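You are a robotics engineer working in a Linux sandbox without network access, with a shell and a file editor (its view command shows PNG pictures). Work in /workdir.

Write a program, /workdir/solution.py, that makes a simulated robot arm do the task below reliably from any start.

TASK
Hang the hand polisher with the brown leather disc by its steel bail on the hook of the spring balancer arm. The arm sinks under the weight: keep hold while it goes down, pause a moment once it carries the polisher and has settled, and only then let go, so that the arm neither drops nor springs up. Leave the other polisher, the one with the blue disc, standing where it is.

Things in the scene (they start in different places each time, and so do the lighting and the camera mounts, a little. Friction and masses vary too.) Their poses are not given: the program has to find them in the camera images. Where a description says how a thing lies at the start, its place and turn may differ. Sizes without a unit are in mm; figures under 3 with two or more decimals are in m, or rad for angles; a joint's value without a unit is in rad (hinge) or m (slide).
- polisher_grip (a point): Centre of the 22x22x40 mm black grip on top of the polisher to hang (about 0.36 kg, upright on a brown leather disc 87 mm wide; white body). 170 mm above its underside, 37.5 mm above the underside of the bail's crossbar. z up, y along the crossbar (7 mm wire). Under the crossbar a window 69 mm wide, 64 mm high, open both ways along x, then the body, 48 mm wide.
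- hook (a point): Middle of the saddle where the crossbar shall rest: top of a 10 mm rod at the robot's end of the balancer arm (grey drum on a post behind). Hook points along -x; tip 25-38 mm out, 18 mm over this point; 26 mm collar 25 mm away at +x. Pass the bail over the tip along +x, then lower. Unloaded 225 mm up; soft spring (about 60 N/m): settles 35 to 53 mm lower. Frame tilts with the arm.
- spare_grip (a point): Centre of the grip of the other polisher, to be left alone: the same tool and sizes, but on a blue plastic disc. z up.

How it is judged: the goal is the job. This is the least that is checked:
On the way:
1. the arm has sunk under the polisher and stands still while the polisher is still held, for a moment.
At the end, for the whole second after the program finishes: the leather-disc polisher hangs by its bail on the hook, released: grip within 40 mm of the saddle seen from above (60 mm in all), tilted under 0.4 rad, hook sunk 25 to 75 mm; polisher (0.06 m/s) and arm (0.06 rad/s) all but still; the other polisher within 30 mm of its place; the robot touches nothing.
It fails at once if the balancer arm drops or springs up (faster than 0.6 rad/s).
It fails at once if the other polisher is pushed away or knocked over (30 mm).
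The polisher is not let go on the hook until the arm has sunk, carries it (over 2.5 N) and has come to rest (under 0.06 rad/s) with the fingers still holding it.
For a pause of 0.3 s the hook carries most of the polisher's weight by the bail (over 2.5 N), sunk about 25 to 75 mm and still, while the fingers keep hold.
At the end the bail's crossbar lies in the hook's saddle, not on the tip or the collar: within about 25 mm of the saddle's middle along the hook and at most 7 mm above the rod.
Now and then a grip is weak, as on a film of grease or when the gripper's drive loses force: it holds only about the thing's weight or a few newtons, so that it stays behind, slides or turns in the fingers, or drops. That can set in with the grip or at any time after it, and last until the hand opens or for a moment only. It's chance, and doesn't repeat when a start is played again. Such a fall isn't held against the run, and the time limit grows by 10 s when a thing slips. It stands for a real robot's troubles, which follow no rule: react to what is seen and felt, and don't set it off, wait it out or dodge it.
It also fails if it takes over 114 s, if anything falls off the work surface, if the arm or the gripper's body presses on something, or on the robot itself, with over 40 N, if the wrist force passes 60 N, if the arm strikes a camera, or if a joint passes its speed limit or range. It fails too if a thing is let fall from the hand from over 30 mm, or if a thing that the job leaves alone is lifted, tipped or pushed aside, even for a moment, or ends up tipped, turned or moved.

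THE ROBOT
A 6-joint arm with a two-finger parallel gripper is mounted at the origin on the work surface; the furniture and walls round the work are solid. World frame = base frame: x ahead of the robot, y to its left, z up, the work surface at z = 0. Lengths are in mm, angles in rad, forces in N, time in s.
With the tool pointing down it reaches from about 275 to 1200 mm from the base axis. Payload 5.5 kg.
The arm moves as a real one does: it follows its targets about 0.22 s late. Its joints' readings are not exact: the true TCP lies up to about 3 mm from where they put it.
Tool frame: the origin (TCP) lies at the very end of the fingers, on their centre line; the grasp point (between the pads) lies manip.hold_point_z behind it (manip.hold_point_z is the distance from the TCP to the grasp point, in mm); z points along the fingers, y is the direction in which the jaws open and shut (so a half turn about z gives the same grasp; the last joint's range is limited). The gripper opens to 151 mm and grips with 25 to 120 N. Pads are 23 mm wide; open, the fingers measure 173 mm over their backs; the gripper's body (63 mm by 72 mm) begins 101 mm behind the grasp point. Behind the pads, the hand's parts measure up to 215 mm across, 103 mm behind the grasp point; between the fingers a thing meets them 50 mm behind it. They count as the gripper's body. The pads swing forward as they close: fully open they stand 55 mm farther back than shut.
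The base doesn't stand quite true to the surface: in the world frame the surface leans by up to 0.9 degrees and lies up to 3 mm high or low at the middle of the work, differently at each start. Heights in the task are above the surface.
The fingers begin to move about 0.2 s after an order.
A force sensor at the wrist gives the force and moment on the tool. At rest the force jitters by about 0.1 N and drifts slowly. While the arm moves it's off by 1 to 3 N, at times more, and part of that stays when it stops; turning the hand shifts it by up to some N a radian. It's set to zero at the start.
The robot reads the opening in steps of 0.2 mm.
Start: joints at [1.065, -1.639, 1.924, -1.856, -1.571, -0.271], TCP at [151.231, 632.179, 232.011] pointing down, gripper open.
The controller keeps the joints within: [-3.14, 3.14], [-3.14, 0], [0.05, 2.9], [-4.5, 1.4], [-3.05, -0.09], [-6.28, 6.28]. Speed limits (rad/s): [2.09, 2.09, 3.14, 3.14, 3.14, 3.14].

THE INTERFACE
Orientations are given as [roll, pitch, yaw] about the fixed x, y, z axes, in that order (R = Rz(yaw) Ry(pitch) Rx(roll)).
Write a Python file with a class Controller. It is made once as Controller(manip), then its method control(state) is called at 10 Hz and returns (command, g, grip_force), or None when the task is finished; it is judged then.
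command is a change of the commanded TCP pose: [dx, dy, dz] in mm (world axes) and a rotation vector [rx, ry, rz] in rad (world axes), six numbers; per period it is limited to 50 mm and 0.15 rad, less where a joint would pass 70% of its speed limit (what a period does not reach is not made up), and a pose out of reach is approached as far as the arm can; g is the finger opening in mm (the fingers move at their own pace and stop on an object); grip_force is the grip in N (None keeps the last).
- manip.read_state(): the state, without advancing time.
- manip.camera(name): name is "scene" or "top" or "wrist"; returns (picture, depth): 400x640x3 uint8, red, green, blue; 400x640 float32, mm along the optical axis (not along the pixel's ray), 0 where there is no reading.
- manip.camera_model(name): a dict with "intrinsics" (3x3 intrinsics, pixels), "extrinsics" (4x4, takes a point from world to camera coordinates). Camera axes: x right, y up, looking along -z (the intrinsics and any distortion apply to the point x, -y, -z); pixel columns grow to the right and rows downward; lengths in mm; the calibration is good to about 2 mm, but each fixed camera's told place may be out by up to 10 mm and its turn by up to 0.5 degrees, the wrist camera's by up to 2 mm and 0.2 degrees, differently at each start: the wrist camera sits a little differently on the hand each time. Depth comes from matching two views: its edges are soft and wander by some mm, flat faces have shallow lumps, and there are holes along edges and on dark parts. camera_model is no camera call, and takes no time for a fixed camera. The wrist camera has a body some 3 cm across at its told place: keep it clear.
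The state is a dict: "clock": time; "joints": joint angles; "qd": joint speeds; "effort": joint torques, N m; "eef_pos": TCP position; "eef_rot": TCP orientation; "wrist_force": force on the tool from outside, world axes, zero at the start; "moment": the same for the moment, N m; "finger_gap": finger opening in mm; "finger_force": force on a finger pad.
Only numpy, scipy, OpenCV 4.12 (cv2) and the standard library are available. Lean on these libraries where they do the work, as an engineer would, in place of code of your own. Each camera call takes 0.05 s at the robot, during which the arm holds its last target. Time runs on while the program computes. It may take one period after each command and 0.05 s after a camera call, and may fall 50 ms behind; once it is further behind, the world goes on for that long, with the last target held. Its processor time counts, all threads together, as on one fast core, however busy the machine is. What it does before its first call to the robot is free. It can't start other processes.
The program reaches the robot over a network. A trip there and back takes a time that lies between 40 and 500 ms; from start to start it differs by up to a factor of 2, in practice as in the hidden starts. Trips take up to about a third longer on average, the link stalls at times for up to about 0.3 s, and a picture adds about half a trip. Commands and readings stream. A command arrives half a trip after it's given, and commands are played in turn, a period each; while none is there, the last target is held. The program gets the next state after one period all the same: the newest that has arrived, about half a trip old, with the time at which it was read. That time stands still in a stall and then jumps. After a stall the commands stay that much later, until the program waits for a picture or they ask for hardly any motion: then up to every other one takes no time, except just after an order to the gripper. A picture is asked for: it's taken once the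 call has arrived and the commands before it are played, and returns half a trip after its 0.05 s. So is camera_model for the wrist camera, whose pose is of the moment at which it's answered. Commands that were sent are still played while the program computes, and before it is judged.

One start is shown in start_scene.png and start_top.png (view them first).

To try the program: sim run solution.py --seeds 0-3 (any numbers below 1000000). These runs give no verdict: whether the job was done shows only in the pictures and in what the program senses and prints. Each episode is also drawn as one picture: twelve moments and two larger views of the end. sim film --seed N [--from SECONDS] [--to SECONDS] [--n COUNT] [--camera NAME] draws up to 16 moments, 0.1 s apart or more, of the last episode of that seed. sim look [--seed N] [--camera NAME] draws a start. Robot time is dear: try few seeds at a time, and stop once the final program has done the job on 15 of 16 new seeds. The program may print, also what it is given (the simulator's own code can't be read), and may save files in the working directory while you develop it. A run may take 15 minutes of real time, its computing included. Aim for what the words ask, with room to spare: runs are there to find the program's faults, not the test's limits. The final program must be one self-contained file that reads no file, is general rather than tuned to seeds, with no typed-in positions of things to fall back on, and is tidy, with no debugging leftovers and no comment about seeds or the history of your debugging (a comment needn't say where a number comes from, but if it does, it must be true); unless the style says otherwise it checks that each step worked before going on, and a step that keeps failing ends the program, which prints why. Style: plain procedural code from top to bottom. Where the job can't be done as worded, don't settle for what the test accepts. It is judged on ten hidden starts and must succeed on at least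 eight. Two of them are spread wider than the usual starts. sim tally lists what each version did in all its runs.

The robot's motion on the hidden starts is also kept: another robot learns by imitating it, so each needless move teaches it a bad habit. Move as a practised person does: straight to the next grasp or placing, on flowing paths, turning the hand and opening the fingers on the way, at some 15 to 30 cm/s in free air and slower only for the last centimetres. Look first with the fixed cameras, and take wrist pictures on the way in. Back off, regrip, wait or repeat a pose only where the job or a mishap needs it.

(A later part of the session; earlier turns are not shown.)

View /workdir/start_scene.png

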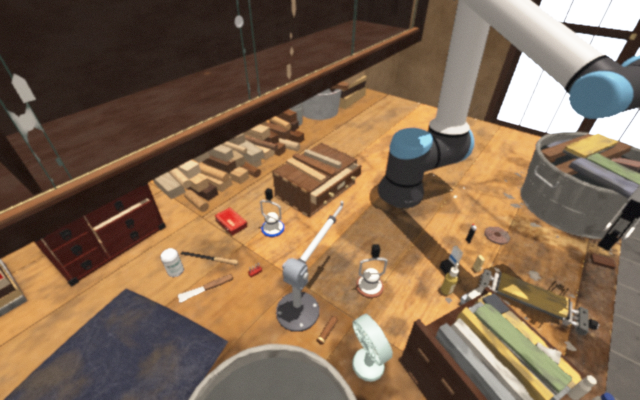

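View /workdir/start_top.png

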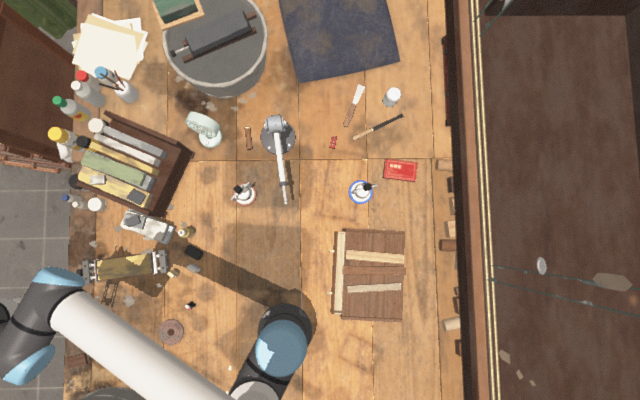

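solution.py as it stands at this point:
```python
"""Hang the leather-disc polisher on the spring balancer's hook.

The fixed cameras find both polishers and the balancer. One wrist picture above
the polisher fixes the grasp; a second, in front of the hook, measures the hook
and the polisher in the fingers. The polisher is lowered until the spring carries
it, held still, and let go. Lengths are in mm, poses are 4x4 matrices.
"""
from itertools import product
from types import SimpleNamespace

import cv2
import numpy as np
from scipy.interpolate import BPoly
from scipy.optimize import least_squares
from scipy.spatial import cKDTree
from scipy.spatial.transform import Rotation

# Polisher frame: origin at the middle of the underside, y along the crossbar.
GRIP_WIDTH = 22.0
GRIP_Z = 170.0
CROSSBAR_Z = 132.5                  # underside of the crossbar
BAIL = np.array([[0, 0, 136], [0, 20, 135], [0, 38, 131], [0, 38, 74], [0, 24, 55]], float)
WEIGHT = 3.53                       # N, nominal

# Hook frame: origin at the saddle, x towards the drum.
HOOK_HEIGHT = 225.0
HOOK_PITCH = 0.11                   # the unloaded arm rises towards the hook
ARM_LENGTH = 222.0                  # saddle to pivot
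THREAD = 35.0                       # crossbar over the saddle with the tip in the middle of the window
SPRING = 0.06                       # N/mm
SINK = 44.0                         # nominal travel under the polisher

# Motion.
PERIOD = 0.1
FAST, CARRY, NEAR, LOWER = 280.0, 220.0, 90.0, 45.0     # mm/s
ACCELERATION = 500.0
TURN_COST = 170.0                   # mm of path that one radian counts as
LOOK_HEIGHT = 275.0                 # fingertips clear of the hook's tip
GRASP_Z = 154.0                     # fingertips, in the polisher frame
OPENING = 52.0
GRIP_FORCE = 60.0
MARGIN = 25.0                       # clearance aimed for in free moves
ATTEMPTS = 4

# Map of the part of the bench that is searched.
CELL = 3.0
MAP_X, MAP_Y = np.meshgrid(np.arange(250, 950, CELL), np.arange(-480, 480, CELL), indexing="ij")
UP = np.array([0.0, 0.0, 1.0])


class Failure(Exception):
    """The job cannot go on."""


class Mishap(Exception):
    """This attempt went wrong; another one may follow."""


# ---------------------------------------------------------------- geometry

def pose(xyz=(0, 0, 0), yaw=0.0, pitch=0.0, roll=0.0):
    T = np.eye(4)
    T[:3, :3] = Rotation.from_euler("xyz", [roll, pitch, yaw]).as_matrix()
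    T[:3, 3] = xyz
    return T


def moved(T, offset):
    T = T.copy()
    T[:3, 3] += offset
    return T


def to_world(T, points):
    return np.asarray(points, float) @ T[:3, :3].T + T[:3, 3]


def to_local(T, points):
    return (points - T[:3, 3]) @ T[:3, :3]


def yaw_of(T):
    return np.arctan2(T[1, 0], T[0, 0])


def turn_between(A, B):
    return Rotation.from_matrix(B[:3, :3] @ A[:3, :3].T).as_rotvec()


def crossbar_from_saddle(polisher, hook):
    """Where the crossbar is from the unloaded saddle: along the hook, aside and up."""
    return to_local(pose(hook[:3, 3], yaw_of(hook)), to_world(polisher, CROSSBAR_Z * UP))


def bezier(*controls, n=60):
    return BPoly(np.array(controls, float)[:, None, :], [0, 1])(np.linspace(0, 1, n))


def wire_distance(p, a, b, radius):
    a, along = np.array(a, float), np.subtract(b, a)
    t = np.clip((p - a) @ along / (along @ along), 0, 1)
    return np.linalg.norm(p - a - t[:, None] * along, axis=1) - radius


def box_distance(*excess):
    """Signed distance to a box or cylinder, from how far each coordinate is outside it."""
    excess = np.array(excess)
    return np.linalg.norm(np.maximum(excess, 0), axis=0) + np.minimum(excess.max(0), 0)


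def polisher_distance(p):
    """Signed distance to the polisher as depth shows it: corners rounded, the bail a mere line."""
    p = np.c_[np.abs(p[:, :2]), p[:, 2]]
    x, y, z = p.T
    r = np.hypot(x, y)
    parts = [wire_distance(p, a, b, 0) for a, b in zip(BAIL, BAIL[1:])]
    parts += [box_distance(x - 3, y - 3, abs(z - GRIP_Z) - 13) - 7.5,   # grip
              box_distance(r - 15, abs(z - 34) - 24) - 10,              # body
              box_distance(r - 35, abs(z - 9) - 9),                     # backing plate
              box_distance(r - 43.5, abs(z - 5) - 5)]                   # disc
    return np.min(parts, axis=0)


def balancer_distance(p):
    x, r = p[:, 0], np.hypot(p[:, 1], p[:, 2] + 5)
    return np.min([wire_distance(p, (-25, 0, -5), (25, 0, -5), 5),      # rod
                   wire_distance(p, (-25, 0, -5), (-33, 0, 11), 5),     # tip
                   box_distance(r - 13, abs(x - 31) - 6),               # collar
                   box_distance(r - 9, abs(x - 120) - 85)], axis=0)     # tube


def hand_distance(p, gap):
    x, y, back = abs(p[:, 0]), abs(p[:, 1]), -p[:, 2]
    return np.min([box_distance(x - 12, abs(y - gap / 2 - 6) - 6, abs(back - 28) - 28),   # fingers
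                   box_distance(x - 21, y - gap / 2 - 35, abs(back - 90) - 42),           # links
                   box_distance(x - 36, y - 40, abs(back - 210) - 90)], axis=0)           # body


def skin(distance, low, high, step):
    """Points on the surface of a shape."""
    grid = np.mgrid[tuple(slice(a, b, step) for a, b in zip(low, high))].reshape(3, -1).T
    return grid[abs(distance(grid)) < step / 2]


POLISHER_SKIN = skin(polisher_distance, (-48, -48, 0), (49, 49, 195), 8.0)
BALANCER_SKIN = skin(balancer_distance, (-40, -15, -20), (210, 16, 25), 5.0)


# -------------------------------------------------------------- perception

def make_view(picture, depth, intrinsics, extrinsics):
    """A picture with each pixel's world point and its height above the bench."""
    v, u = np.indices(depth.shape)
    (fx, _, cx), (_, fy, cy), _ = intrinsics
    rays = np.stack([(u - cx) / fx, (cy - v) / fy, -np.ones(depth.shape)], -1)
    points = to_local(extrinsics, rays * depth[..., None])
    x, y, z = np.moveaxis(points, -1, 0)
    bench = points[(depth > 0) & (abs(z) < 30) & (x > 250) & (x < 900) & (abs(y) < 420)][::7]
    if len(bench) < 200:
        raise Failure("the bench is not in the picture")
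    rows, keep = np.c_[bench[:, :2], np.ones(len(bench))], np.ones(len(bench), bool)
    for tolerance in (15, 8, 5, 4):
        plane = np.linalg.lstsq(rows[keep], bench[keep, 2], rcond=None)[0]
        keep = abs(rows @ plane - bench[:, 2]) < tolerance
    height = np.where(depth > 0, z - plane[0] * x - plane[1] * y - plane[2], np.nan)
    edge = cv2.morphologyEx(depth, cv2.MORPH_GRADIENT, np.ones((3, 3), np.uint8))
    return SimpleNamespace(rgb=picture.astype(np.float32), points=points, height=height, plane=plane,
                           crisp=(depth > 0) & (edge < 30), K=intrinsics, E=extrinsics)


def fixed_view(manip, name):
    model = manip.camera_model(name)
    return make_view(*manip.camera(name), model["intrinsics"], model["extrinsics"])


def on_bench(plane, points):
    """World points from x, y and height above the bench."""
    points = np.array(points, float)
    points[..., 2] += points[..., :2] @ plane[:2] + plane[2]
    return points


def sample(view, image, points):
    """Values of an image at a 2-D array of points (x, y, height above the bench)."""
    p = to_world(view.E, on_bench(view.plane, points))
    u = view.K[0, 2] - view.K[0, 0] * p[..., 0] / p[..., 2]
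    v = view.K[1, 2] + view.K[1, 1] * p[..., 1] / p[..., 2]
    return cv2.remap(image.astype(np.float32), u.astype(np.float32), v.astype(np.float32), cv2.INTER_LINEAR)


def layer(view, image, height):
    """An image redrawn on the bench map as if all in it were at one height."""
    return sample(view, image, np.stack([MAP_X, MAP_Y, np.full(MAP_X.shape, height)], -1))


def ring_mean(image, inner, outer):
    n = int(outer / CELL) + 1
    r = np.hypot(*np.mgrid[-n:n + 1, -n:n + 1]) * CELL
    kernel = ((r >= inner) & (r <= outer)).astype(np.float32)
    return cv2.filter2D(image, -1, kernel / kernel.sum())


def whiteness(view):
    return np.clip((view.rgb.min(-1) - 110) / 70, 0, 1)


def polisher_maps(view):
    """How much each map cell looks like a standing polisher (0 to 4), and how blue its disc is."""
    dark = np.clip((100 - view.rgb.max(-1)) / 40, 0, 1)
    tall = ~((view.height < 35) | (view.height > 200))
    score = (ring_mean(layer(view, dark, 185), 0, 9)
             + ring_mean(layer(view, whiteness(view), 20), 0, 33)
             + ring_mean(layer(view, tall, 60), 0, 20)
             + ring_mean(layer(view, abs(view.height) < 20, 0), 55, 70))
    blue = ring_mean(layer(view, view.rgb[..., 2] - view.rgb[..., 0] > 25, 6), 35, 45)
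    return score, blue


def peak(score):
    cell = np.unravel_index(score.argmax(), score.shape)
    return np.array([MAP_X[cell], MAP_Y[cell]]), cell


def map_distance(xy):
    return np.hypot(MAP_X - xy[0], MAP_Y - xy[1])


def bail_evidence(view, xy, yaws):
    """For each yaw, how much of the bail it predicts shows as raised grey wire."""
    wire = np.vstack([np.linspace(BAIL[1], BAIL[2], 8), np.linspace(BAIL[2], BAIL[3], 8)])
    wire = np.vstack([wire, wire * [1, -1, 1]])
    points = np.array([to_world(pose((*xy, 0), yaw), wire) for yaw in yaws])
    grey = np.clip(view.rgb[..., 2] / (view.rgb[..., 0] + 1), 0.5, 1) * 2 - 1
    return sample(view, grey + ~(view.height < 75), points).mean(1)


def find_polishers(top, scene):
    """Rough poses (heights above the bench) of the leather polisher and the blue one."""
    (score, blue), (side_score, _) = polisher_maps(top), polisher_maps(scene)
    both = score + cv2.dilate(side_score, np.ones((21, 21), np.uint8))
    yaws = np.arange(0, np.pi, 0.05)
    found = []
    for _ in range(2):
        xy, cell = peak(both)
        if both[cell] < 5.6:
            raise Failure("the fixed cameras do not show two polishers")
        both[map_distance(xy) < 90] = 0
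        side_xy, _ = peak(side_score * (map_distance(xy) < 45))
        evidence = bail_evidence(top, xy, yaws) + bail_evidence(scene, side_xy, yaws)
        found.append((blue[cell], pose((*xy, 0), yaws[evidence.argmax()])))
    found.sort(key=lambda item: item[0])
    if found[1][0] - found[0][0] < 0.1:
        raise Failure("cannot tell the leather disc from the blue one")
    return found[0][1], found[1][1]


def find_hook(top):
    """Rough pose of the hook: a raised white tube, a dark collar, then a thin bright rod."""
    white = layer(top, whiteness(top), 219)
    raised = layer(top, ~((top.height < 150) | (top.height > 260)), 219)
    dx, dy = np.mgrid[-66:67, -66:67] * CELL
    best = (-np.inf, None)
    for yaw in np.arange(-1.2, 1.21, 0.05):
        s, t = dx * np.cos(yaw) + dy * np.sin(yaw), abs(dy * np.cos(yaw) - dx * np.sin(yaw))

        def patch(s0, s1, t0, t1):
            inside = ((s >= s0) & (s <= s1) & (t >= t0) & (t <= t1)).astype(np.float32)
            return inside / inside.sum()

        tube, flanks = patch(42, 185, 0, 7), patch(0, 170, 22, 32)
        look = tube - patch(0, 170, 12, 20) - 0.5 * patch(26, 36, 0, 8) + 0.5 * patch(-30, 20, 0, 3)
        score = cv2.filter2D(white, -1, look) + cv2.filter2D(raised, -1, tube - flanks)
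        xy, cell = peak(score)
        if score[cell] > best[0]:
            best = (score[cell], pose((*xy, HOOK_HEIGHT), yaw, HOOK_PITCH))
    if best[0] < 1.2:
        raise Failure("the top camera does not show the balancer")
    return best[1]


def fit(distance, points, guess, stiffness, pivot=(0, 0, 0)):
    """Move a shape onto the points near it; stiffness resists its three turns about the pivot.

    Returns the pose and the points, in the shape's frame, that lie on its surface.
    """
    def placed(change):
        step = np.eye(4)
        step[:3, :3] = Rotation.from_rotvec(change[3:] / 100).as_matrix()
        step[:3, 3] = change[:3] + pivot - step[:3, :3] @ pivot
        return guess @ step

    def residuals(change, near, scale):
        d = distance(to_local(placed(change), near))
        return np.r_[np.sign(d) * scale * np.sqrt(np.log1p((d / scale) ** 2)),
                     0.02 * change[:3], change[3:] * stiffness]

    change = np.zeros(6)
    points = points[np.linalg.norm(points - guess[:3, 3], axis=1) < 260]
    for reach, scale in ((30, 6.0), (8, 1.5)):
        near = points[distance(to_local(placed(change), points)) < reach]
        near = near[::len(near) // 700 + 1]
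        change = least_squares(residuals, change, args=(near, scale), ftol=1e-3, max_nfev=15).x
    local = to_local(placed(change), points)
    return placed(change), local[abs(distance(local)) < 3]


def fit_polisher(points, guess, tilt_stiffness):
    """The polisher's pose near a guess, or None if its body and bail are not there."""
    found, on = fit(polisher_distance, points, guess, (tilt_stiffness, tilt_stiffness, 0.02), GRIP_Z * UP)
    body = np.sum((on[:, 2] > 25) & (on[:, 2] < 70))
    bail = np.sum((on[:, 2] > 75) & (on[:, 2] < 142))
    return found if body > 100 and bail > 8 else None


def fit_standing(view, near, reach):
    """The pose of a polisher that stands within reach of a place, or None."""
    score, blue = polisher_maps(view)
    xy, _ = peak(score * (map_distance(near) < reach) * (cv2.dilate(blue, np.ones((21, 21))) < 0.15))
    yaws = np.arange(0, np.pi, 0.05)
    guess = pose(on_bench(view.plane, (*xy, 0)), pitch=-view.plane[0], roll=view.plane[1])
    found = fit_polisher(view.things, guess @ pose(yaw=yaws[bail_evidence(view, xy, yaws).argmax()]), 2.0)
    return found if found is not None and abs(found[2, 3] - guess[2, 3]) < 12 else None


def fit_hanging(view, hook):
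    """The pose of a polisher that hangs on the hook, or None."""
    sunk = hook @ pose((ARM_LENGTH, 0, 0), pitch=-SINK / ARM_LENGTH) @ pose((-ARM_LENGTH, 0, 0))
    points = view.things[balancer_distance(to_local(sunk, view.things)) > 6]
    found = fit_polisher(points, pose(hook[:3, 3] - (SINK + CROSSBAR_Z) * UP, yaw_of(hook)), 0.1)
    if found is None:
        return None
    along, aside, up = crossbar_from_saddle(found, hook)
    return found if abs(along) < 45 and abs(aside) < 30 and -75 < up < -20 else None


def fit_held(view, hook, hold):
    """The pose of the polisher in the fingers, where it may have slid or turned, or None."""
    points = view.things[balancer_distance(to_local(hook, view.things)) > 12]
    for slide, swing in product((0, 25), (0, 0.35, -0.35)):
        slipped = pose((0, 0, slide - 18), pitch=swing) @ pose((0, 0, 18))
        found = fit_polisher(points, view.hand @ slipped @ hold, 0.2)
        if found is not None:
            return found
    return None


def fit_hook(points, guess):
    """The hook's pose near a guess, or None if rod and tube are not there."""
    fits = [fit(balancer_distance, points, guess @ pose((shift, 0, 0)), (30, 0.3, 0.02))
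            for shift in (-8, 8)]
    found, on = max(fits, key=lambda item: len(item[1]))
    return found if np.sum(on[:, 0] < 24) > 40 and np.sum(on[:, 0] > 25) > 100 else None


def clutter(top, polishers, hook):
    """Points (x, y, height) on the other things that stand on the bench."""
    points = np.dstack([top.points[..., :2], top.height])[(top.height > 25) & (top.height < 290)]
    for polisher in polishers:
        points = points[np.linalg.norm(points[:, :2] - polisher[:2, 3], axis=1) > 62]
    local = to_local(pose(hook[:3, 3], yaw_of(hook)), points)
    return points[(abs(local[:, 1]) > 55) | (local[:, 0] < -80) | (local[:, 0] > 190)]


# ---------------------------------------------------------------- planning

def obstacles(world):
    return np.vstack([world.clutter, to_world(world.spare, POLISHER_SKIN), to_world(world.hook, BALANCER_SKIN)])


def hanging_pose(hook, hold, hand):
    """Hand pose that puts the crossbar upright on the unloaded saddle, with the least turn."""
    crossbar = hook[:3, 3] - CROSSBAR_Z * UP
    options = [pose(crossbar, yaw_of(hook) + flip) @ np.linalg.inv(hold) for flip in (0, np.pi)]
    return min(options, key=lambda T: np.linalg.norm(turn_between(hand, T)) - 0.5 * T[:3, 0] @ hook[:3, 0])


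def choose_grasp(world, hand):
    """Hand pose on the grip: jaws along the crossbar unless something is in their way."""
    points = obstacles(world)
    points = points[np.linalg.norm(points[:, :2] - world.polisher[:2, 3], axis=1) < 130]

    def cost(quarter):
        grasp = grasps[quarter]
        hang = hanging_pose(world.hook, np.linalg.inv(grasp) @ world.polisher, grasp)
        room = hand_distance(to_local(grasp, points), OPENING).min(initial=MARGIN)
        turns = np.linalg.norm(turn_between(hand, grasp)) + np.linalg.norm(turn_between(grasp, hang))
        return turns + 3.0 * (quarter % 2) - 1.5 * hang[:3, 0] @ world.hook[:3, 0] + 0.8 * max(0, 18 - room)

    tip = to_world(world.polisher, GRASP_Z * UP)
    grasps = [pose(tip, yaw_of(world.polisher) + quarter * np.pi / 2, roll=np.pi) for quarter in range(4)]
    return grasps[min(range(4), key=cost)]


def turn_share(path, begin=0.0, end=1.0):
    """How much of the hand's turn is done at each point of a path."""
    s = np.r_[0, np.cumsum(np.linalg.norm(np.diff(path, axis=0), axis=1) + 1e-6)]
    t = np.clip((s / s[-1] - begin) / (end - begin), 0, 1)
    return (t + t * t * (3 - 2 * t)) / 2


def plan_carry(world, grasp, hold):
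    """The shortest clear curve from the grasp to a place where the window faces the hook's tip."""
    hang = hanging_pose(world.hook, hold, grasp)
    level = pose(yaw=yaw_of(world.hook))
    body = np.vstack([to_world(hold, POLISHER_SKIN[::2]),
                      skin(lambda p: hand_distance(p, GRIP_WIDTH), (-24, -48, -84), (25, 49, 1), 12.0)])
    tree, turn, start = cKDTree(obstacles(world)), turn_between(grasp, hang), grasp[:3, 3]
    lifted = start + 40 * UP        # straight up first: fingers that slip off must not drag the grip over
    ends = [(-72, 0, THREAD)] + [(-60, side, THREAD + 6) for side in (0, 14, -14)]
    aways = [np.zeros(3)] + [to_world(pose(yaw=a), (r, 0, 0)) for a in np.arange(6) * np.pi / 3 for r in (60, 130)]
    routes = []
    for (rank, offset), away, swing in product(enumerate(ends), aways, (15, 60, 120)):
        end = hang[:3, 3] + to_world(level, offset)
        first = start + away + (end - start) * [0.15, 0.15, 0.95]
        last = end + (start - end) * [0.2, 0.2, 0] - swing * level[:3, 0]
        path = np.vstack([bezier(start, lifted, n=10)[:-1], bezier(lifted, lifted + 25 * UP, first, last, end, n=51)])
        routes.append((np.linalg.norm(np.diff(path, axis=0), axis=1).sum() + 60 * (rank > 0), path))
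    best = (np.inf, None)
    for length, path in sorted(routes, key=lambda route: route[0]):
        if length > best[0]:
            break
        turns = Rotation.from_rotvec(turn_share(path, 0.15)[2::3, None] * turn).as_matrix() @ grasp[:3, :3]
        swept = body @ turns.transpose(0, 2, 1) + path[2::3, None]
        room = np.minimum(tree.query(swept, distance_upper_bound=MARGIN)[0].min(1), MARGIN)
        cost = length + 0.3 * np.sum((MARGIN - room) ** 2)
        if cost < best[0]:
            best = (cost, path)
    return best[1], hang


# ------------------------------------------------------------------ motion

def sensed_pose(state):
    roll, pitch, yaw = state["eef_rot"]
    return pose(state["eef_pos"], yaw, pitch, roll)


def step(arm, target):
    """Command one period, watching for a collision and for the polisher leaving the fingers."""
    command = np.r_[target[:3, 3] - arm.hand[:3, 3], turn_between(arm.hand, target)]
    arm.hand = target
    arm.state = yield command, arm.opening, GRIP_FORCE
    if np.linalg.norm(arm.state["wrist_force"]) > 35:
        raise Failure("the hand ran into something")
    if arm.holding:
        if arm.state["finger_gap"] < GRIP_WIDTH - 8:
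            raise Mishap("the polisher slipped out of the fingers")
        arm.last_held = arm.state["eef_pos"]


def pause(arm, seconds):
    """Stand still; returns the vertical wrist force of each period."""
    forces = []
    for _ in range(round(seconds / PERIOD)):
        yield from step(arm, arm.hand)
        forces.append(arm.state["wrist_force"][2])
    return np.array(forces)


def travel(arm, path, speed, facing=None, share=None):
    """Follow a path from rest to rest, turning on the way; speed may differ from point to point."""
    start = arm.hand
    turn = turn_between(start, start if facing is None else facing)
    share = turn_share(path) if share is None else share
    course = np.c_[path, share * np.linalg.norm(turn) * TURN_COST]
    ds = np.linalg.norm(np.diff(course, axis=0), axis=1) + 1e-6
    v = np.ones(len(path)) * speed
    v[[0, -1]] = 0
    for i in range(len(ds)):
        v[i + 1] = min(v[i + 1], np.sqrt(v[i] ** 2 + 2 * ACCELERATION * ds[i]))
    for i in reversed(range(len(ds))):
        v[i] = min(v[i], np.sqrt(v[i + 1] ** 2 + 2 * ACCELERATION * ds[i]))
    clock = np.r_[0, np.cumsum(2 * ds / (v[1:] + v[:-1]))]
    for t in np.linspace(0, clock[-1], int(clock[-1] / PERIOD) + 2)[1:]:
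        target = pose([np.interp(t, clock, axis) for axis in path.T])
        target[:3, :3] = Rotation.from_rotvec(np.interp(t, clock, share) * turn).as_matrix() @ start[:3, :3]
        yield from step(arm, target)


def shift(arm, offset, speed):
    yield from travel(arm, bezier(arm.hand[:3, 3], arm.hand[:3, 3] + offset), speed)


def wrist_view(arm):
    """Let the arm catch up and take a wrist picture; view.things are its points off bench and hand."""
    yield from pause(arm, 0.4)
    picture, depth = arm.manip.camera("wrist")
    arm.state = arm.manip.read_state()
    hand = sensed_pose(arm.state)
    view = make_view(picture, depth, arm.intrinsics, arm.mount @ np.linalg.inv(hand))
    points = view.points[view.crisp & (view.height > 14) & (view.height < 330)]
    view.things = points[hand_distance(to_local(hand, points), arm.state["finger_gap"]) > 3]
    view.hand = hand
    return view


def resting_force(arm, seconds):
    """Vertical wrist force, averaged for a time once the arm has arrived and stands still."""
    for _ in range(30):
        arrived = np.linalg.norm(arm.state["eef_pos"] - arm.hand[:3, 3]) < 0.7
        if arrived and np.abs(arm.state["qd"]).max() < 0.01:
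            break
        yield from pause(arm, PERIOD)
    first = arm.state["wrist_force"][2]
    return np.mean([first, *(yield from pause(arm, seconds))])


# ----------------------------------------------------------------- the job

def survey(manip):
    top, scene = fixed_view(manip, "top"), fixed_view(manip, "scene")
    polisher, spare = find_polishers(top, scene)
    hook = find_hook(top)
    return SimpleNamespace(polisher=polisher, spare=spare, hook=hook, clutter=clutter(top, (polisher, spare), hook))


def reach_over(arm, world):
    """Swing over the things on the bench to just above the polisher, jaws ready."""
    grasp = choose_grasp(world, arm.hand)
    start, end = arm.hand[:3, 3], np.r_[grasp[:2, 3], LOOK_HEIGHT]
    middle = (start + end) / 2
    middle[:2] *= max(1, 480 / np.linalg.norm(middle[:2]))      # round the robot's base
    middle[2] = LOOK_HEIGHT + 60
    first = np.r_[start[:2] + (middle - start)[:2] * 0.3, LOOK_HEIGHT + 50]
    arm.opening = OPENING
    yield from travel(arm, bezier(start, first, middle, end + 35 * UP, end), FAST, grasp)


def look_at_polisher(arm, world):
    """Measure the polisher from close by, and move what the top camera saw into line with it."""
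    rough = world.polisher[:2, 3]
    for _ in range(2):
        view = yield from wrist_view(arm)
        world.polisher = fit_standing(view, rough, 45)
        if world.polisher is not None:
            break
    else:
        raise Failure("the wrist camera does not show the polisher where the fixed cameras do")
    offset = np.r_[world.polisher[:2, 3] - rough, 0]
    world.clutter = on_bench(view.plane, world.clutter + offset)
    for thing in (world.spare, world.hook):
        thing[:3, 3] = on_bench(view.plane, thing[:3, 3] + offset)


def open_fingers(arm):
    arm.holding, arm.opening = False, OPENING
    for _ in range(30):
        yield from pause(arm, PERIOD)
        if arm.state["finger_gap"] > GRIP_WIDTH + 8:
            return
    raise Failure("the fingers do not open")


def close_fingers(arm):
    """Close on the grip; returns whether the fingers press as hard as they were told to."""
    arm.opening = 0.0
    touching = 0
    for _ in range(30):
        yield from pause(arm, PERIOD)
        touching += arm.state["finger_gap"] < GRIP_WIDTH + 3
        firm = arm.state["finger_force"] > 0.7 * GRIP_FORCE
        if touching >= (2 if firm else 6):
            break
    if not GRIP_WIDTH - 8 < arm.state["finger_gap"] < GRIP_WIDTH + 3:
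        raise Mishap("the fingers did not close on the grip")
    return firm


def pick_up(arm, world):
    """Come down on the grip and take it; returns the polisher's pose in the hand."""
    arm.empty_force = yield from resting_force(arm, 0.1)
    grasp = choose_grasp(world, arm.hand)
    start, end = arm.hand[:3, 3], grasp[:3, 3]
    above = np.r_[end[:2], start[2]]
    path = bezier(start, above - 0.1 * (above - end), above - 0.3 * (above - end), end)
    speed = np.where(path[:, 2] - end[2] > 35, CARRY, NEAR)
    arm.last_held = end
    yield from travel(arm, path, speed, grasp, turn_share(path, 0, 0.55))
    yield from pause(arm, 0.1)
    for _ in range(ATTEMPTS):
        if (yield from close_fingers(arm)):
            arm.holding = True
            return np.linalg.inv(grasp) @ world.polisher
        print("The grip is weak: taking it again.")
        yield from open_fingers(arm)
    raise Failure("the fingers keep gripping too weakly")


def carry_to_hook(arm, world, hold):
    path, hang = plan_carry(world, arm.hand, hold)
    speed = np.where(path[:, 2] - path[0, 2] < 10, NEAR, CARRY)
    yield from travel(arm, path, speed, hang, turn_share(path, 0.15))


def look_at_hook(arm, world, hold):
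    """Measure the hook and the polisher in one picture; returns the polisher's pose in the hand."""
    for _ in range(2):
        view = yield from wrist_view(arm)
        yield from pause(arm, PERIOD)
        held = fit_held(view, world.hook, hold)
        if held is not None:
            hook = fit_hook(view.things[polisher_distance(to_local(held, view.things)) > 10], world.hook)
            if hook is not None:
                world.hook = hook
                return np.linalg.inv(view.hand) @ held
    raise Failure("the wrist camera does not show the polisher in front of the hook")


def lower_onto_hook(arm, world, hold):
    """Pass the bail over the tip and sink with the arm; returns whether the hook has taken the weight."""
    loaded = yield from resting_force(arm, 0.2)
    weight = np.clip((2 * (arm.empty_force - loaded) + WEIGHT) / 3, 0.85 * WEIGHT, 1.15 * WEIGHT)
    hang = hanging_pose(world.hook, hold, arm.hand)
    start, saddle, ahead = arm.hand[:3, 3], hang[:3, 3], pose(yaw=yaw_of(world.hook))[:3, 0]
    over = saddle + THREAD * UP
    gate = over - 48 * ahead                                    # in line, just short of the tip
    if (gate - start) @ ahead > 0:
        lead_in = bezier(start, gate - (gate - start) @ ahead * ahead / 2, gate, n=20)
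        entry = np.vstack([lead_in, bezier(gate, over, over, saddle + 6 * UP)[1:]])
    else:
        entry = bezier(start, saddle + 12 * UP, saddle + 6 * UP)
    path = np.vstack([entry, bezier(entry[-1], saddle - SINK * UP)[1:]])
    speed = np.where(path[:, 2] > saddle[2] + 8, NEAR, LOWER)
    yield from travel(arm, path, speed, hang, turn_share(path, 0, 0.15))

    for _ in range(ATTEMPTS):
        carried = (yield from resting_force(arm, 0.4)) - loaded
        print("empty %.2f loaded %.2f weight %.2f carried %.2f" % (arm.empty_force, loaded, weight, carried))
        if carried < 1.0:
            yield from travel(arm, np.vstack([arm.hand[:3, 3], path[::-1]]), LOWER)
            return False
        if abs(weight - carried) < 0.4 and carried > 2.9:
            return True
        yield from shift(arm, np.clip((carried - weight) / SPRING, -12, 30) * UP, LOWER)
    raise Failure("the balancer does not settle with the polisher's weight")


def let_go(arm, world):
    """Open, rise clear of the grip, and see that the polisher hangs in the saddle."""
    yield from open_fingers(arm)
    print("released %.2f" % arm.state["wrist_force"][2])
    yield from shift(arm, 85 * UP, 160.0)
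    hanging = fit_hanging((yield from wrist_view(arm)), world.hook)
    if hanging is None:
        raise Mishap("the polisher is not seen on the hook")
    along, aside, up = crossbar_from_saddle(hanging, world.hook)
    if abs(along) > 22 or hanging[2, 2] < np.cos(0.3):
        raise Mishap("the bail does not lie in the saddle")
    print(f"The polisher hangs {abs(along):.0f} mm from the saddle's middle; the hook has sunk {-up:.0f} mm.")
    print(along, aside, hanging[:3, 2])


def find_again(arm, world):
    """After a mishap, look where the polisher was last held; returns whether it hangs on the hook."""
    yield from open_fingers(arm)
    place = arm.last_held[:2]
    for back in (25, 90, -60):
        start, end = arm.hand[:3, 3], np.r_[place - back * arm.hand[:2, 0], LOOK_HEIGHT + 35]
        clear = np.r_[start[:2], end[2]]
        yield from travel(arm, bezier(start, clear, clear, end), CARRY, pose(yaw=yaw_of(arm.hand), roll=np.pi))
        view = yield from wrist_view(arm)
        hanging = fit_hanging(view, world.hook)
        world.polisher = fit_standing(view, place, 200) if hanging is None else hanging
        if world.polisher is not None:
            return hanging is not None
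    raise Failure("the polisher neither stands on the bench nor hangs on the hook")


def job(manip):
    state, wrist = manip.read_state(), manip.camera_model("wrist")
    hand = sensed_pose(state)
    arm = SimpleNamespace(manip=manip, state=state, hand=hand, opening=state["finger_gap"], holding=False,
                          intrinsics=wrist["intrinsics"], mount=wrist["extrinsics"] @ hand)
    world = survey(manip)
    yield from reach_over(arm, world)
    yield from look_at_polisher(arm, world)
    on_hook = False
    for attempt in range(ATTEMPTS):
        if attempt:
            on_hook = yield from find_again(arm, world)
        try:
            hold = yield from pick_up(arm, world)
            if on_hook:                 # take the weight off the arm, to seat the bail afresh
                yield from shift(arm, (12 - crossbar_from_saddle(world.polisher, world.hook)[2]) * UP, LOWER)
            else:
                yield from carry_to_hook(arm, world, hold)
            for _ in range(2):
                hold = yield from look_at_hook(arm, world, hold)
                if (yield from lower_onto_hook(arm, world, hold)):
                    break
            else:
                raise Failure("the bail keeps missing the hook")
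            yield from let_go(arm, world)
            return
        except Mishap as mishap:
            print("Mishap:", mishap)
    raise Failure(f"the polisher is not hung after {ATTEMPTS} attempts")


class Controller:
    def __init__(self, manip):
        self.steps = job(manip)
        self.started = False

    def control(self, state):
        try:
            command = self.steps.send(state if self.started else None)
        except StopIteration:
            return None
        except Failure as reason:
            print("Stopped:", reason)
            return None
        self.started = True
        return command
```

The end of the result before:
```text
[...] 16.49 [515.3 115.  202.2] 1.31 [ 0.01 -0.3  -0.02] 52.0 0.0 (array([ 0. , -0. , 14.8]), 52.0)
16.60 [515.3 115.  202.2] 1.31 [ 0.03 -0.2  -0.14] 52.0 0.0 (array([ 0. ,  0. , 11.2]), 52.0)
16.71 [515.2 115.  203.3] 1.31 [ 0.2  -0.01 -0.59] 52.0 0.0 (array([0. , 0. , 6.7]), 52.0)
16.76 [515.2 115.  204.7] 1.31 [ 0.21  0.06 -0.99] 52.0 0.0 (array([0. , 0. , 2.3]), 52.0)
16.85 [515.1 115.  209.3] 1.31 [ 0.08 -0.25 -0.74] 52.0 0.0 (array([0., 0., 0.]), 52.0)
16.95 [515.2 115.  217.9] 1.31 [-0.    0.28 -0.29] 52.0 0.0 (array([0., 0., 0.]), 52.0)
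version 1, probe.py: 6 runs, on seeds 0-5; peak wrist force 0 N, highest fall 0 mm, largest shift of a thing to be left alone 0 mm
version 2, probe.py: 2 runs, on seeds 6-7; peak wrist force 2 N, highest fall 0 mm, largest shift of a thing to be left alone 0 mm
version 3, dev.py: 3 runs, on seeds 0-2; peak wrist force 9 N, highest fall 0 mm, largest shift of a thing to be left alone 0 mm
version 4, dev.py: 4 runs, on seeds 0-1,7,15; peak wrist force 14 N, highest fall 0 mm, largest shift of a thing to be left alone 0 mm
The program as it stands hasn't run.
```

```bash
cd /workdir; cat > ed.py <<'E'
s=open('solution.py').read()
def rep(a,b):
    global s
    assert s.count(a)==1,a
    s=s.replace(a,b)
def save(): open('solution.py','w').write(s)
E
python3 - <<'E'
from ed import *
rep("""                   box_distance(x - 36, y - 40, abs(back - 210) - 90)], axis=0)           # body""",
"""                   box_distance(x - 36, y - 40, abs(back - 210) - 90),                    # body
                   wire_distance(p, (0, 0, -235), (90, 18, -222), 25)], axis=0)           # camera""")
rep("[(top.height > 25) & (top.height < 290)]","[top.height > 25]\n    points = points[(points[:, 0] > 200) & (points[:, 2] < 450)]")
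rep("axis=1) < 130]","axis=1) < 160]")
rep("lifted = start + 40 * UP ","lifted = start + 48 * UP ")
rep("""    yield from pause(arm, 0.1)
    for _ in range(ATTEMPTS):""","""    yield from pause(arm, 0.2)
    for _ in range(ATTEMPTS):""")
save()
E
mv runs/* old/; cat solution.py tail.py > dev.py; sim run dev.py --seeds 100-107
```

```text
seed 100: ran (22.51 s, 0.73 s of it while the program computed)
  peaks (forces smoothed over 0.04 s; joint_speed as a share of its limit): {'wrist_N': 5.56, 'joint_speed': 0.34}
  printed:
     fitP grip [ 473.81 -371.87  165.96] d [-7.54  1.01 -0.04] [-0.    0.01  0.12]
     fitP grip [424.31 -19.53 294.33] d [0.32 1.02 0.21] [-0.   -0.    0.01]
     fitH [495.86 -24.04 221.57] [ 0.98 -0.15 -0.11] d [-0.45  7.22 -0.5 ]
    empty 0.20 loaded -3.80 weight 3.84 carried 3.64
    released 0.24
     fitP grip [497.71 -23.49 206.97] d [ 1.74  0.82 -8.1 ] [ 0.    0.02 -0.01]
    The polisher hangs 1 mm from the saddle's middle; the hook has sunk 52 mm.
    1.0510398933517038 0.8797922788766396 [ 0.02 -0.    1.  ]
    runs/214021292.pkl
seed 101: ran (20.77 s, 0.62 s of it while the program computed)
  peaks (forces smoothed over 0.04 s; joint_speed as a share of its limit): {'wrist_N': 9.15, 'joint_speed': 0.29}
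  printed:
     fitP grip [491.21 231.74 167.32] d [ 2.45 -2.6  -1.03] [ 0.   -0.   -0.01]
     fitP grip [433.38   3.92 295.07] d [ 0.41 -0.96 -0.81] [ 0.   -0.    0.03]
     fitH [497.72 -14.76 223.32] [ 0.98 -0.2  -0.09] d [-5.76 -4.5  -1.03]
    empty 0.07 loaded -3.48 weight 3.54 carried 3.68
    released 0.37
     fitP grip [497.08 -14.78 218.36] d [-0.63 -0.15  1.54] [ 0.01 -0.02 -0.01]
    The polisher hangs 0 mm from the saddle's middle; the hook has sunk 42 mm.
    -0.06251464587228257 0.08822524404640501 [-0.02 -0.    1.  ]
    runs/214016917.pkl
seed 102: ran (19.55 s, 0.67 s of it while the program computed)
  peaks (forces smoothed over 0.04 s; joint_speed as a share of its limit): {'wrist_N': 7.0, 'joint_speed': 0.26}
  printed:
     fitP grip [409.13 234.26 165.84] d [-3.28  2.59 -0.07] [0.01 0.02 0.04]
     fitP grip [453.67 -12.52 289.75] d [0.06 1.13 0.33] [-0.01 -0.    0.  ]
     fitH [524.49 -53.34 218.3 ] [ 0.91 -0.4  -0.1 ] d [ 8.75 -8.8   2.04]
    empty 0.04 loaded -3.15 weight 3.30 carried 3.48
    released 0.18
     fitP grip [524.49 -52.13 215.18] d [-0.49  1.1   3.38] [ 0.    0.01 -0.04]
    The polisher hangs 1 mm from the saddle's middle; the hook has sunk 41 mm.
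    -0.7019513139699673 1.2536318740965273 [ 0.   -0.01  1.  ]
    runs/214015842.pkl
seed 103: ran (21.18 s, 0.69 s of it while the program computed)
  peaks (forces smoothed over 0.04 s; joint_speed as a share of its limit): {'wrist_N': 10.45, 'joint_speed': 0.35}
  printed:
     fitP grip [ 430.9  -334.7   164.48] d [-3.94 -1.09 -1.14] [-0.    0.01 -0.12]
     fitP grip [ 437.23 -188.95  294.95] d [2.16 0.38 1.01] [0.01 0.   0.02]
     fitH [ 504.3  -174.59  221.92] [ 0.99  0.12 -0.1 ] d [-1.53  4.67  0.01]
    empty 0.01 loaded -3.38 weight 3.44 carried 3.74
    released 0.12
     fitP grip [ 503.91 -174.64  221.44] d [-0.39 -0.01  6.02] [ 0.01 -0.01  0.01]
    The polisher hangs 0 mm from the saddle's middle; the hook has sunk 38 mm.
    -0.12996878902378475 0.4565109381100288 [-0.01 -0.01  1.  ]
    runs/214017050.pkl
seed 104: ran (22.34 s, 0.65 s of it while the program computed)
  peaks (forces smoothed over 0.04 s; joint_speed as a share of its limit): {'wrist_N': 4.78, 'joint_speed': 0.39}
  printed:
     fitP grip [ 530.3  -183.02  165.6 ] d [-3.85  0.1   0.16] [0.   0.02 0.18]
     fitP grip [492.46 -20.39 294.4 ] d [-0.45  1.17  0.06] [-0.01 -0.01  0.02]
     fitH [564.57 -22.71 222.02] [ 0.99 -0.07 -0.11] d [-0.5  2.5 -0.2]
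    empty -0.09 loaded -3.40 weight 3.38 carried 3.51
    released 0.12
     fitP grip [565.32 -22.1  217.62] d [0.7  0.66 2.1 ] [ 0.    0.01 -0.01]
    The polisher hangs 0 mm from the saddle's middle; the hook has sunk 42 mm.
    0.44004162294177446 0.7772510584914113 [ 0.01 -0.    1.  ]
    runs/214033466.pkl
seed 105: ran (19.85 s, 0.68 s of it while the program computed)
  peaks (forces smoothed over 0.04 s; joint_speed as a share of its limit): {'wrist_N': 6.91, 'joint_speed': 0.22}
  printed:
     fitP grip [515.48 258.2  171.77] d [-3.37  1.08 -0.8 ] [0.   0.   0.03]
     fitP grip [525.99 -28.48 290.49] d [ 1.07 -0.06 -7.04] [-0.    0.   -0.02]
     fitH [599.26 -36.67 226.31] [ 0.99 -0.05 -0.11] d [ 2.29 -4.46  1.15]
    empty 0.11 loaded -3.47 weight 3.56 carried 3.39
    released 0.17
     fitP grip [599.25 -36.83 217.48] d [ 0.   -0.16 -2.33] [ 0.01  0.01 -0.  ]
    The polisher hangs 0 mm from the saddle's middle; the hook has sunk 46 mm.
    -0.27467826363333453 0.22672986682252078 [ 0.01 -0.01  1.  ]
    runs/214034126.pkl
seed 106: ran (22.67 s, 0.67 s of it while the program computed)
  peaks (forces smoothed over 0.04 s; joint_speed as a share of its limit): {'wrist_N': 9.11, 'joint_speed': 0.34}
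  printed:
     fitP grip [ 427.12 -364.98  163.84] d [ 7.21 -2.78 -0.22] [-0.   -0.01  0.17]
     fitP grip [523.17  -7.17 299.1 ] d [ 0.96 -1.06  0.29] [ 0.01  0.   -0.01]
     fitH [594.71 -13.26 224.18] [ 0.98 -0.18 -0.1 ] d [-1.32  5.53 -2.65]
    empty 0.04 loaded -3.35 weight 3.44 carried 3.66
    released 0.24
     fitP grip [593.97 -14.01 219.7 ] d [-0.6  -0.87  2.02] [0.01 0.   0.02]
    The polisher hangs 1 mm from the saddle's middle; the hook has sunk 42 mm.
    -0.6283430364167337 -0.311837735837895 [-0.   -0.01  1.  ]
    runs/214034999.pkl
seed 107: ran (21.78 s, 0.68 s of it while the program computed)
  peaks (forces smoothed over 0.04 s; joint_speed as a share of its limit): {'wrist_N': 5.7, 'joint_speed': 0.3}
  printed:
     fitP grip [399.31 208.08 164.49] d [-2.1   2.49  0.08] [0.01 0.01 0.02]
     fitP grip [ 495.95 -162.21  289.77] d [0.65 0.47 0.53] [-0.01  0.    0.  ]
     fitH [ 567.54 -136.09  221.04] [ 0.95  0.3  -0.1 ] d [4.24 0.86 4.37]
    empty 0.07 loaded -3.93 weight 3.85 carried 3.52
    released 0.11
     fitP grip [ 567.7  -134.57  206.45] d [ 0.62  1.4  -8.09] [ 0.    0.   -0.04]
    The polisher hangs 0 mm from the saddle's middle; the hook has sunk 52 mm.
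    0.4941027011081454 1.5309335420058305 [ 0. -0.  1.]
    runs/214037764.pkl
seed 100 drawn, picture: /workdir/pics/film_23_100.png
seed 101 drawn, picture: /workdir/pics/film_23_101.png
seed 102 drawn, picture: /workdir/pics/film_23_102.png
seed 103 drawn, picture: /workdir/pics/film_23_103.png
seed 104 drawn, picture: /workdir/pics/film_23_104.png
seed 105 drawn, picture: /workdir/pics/film_23_105.png
seed 106 drawn, picture: /workdir/pics/film_23_106.png
seed 107 drawn, picture: /workdir/pics/film_23_107.png
8 run
```

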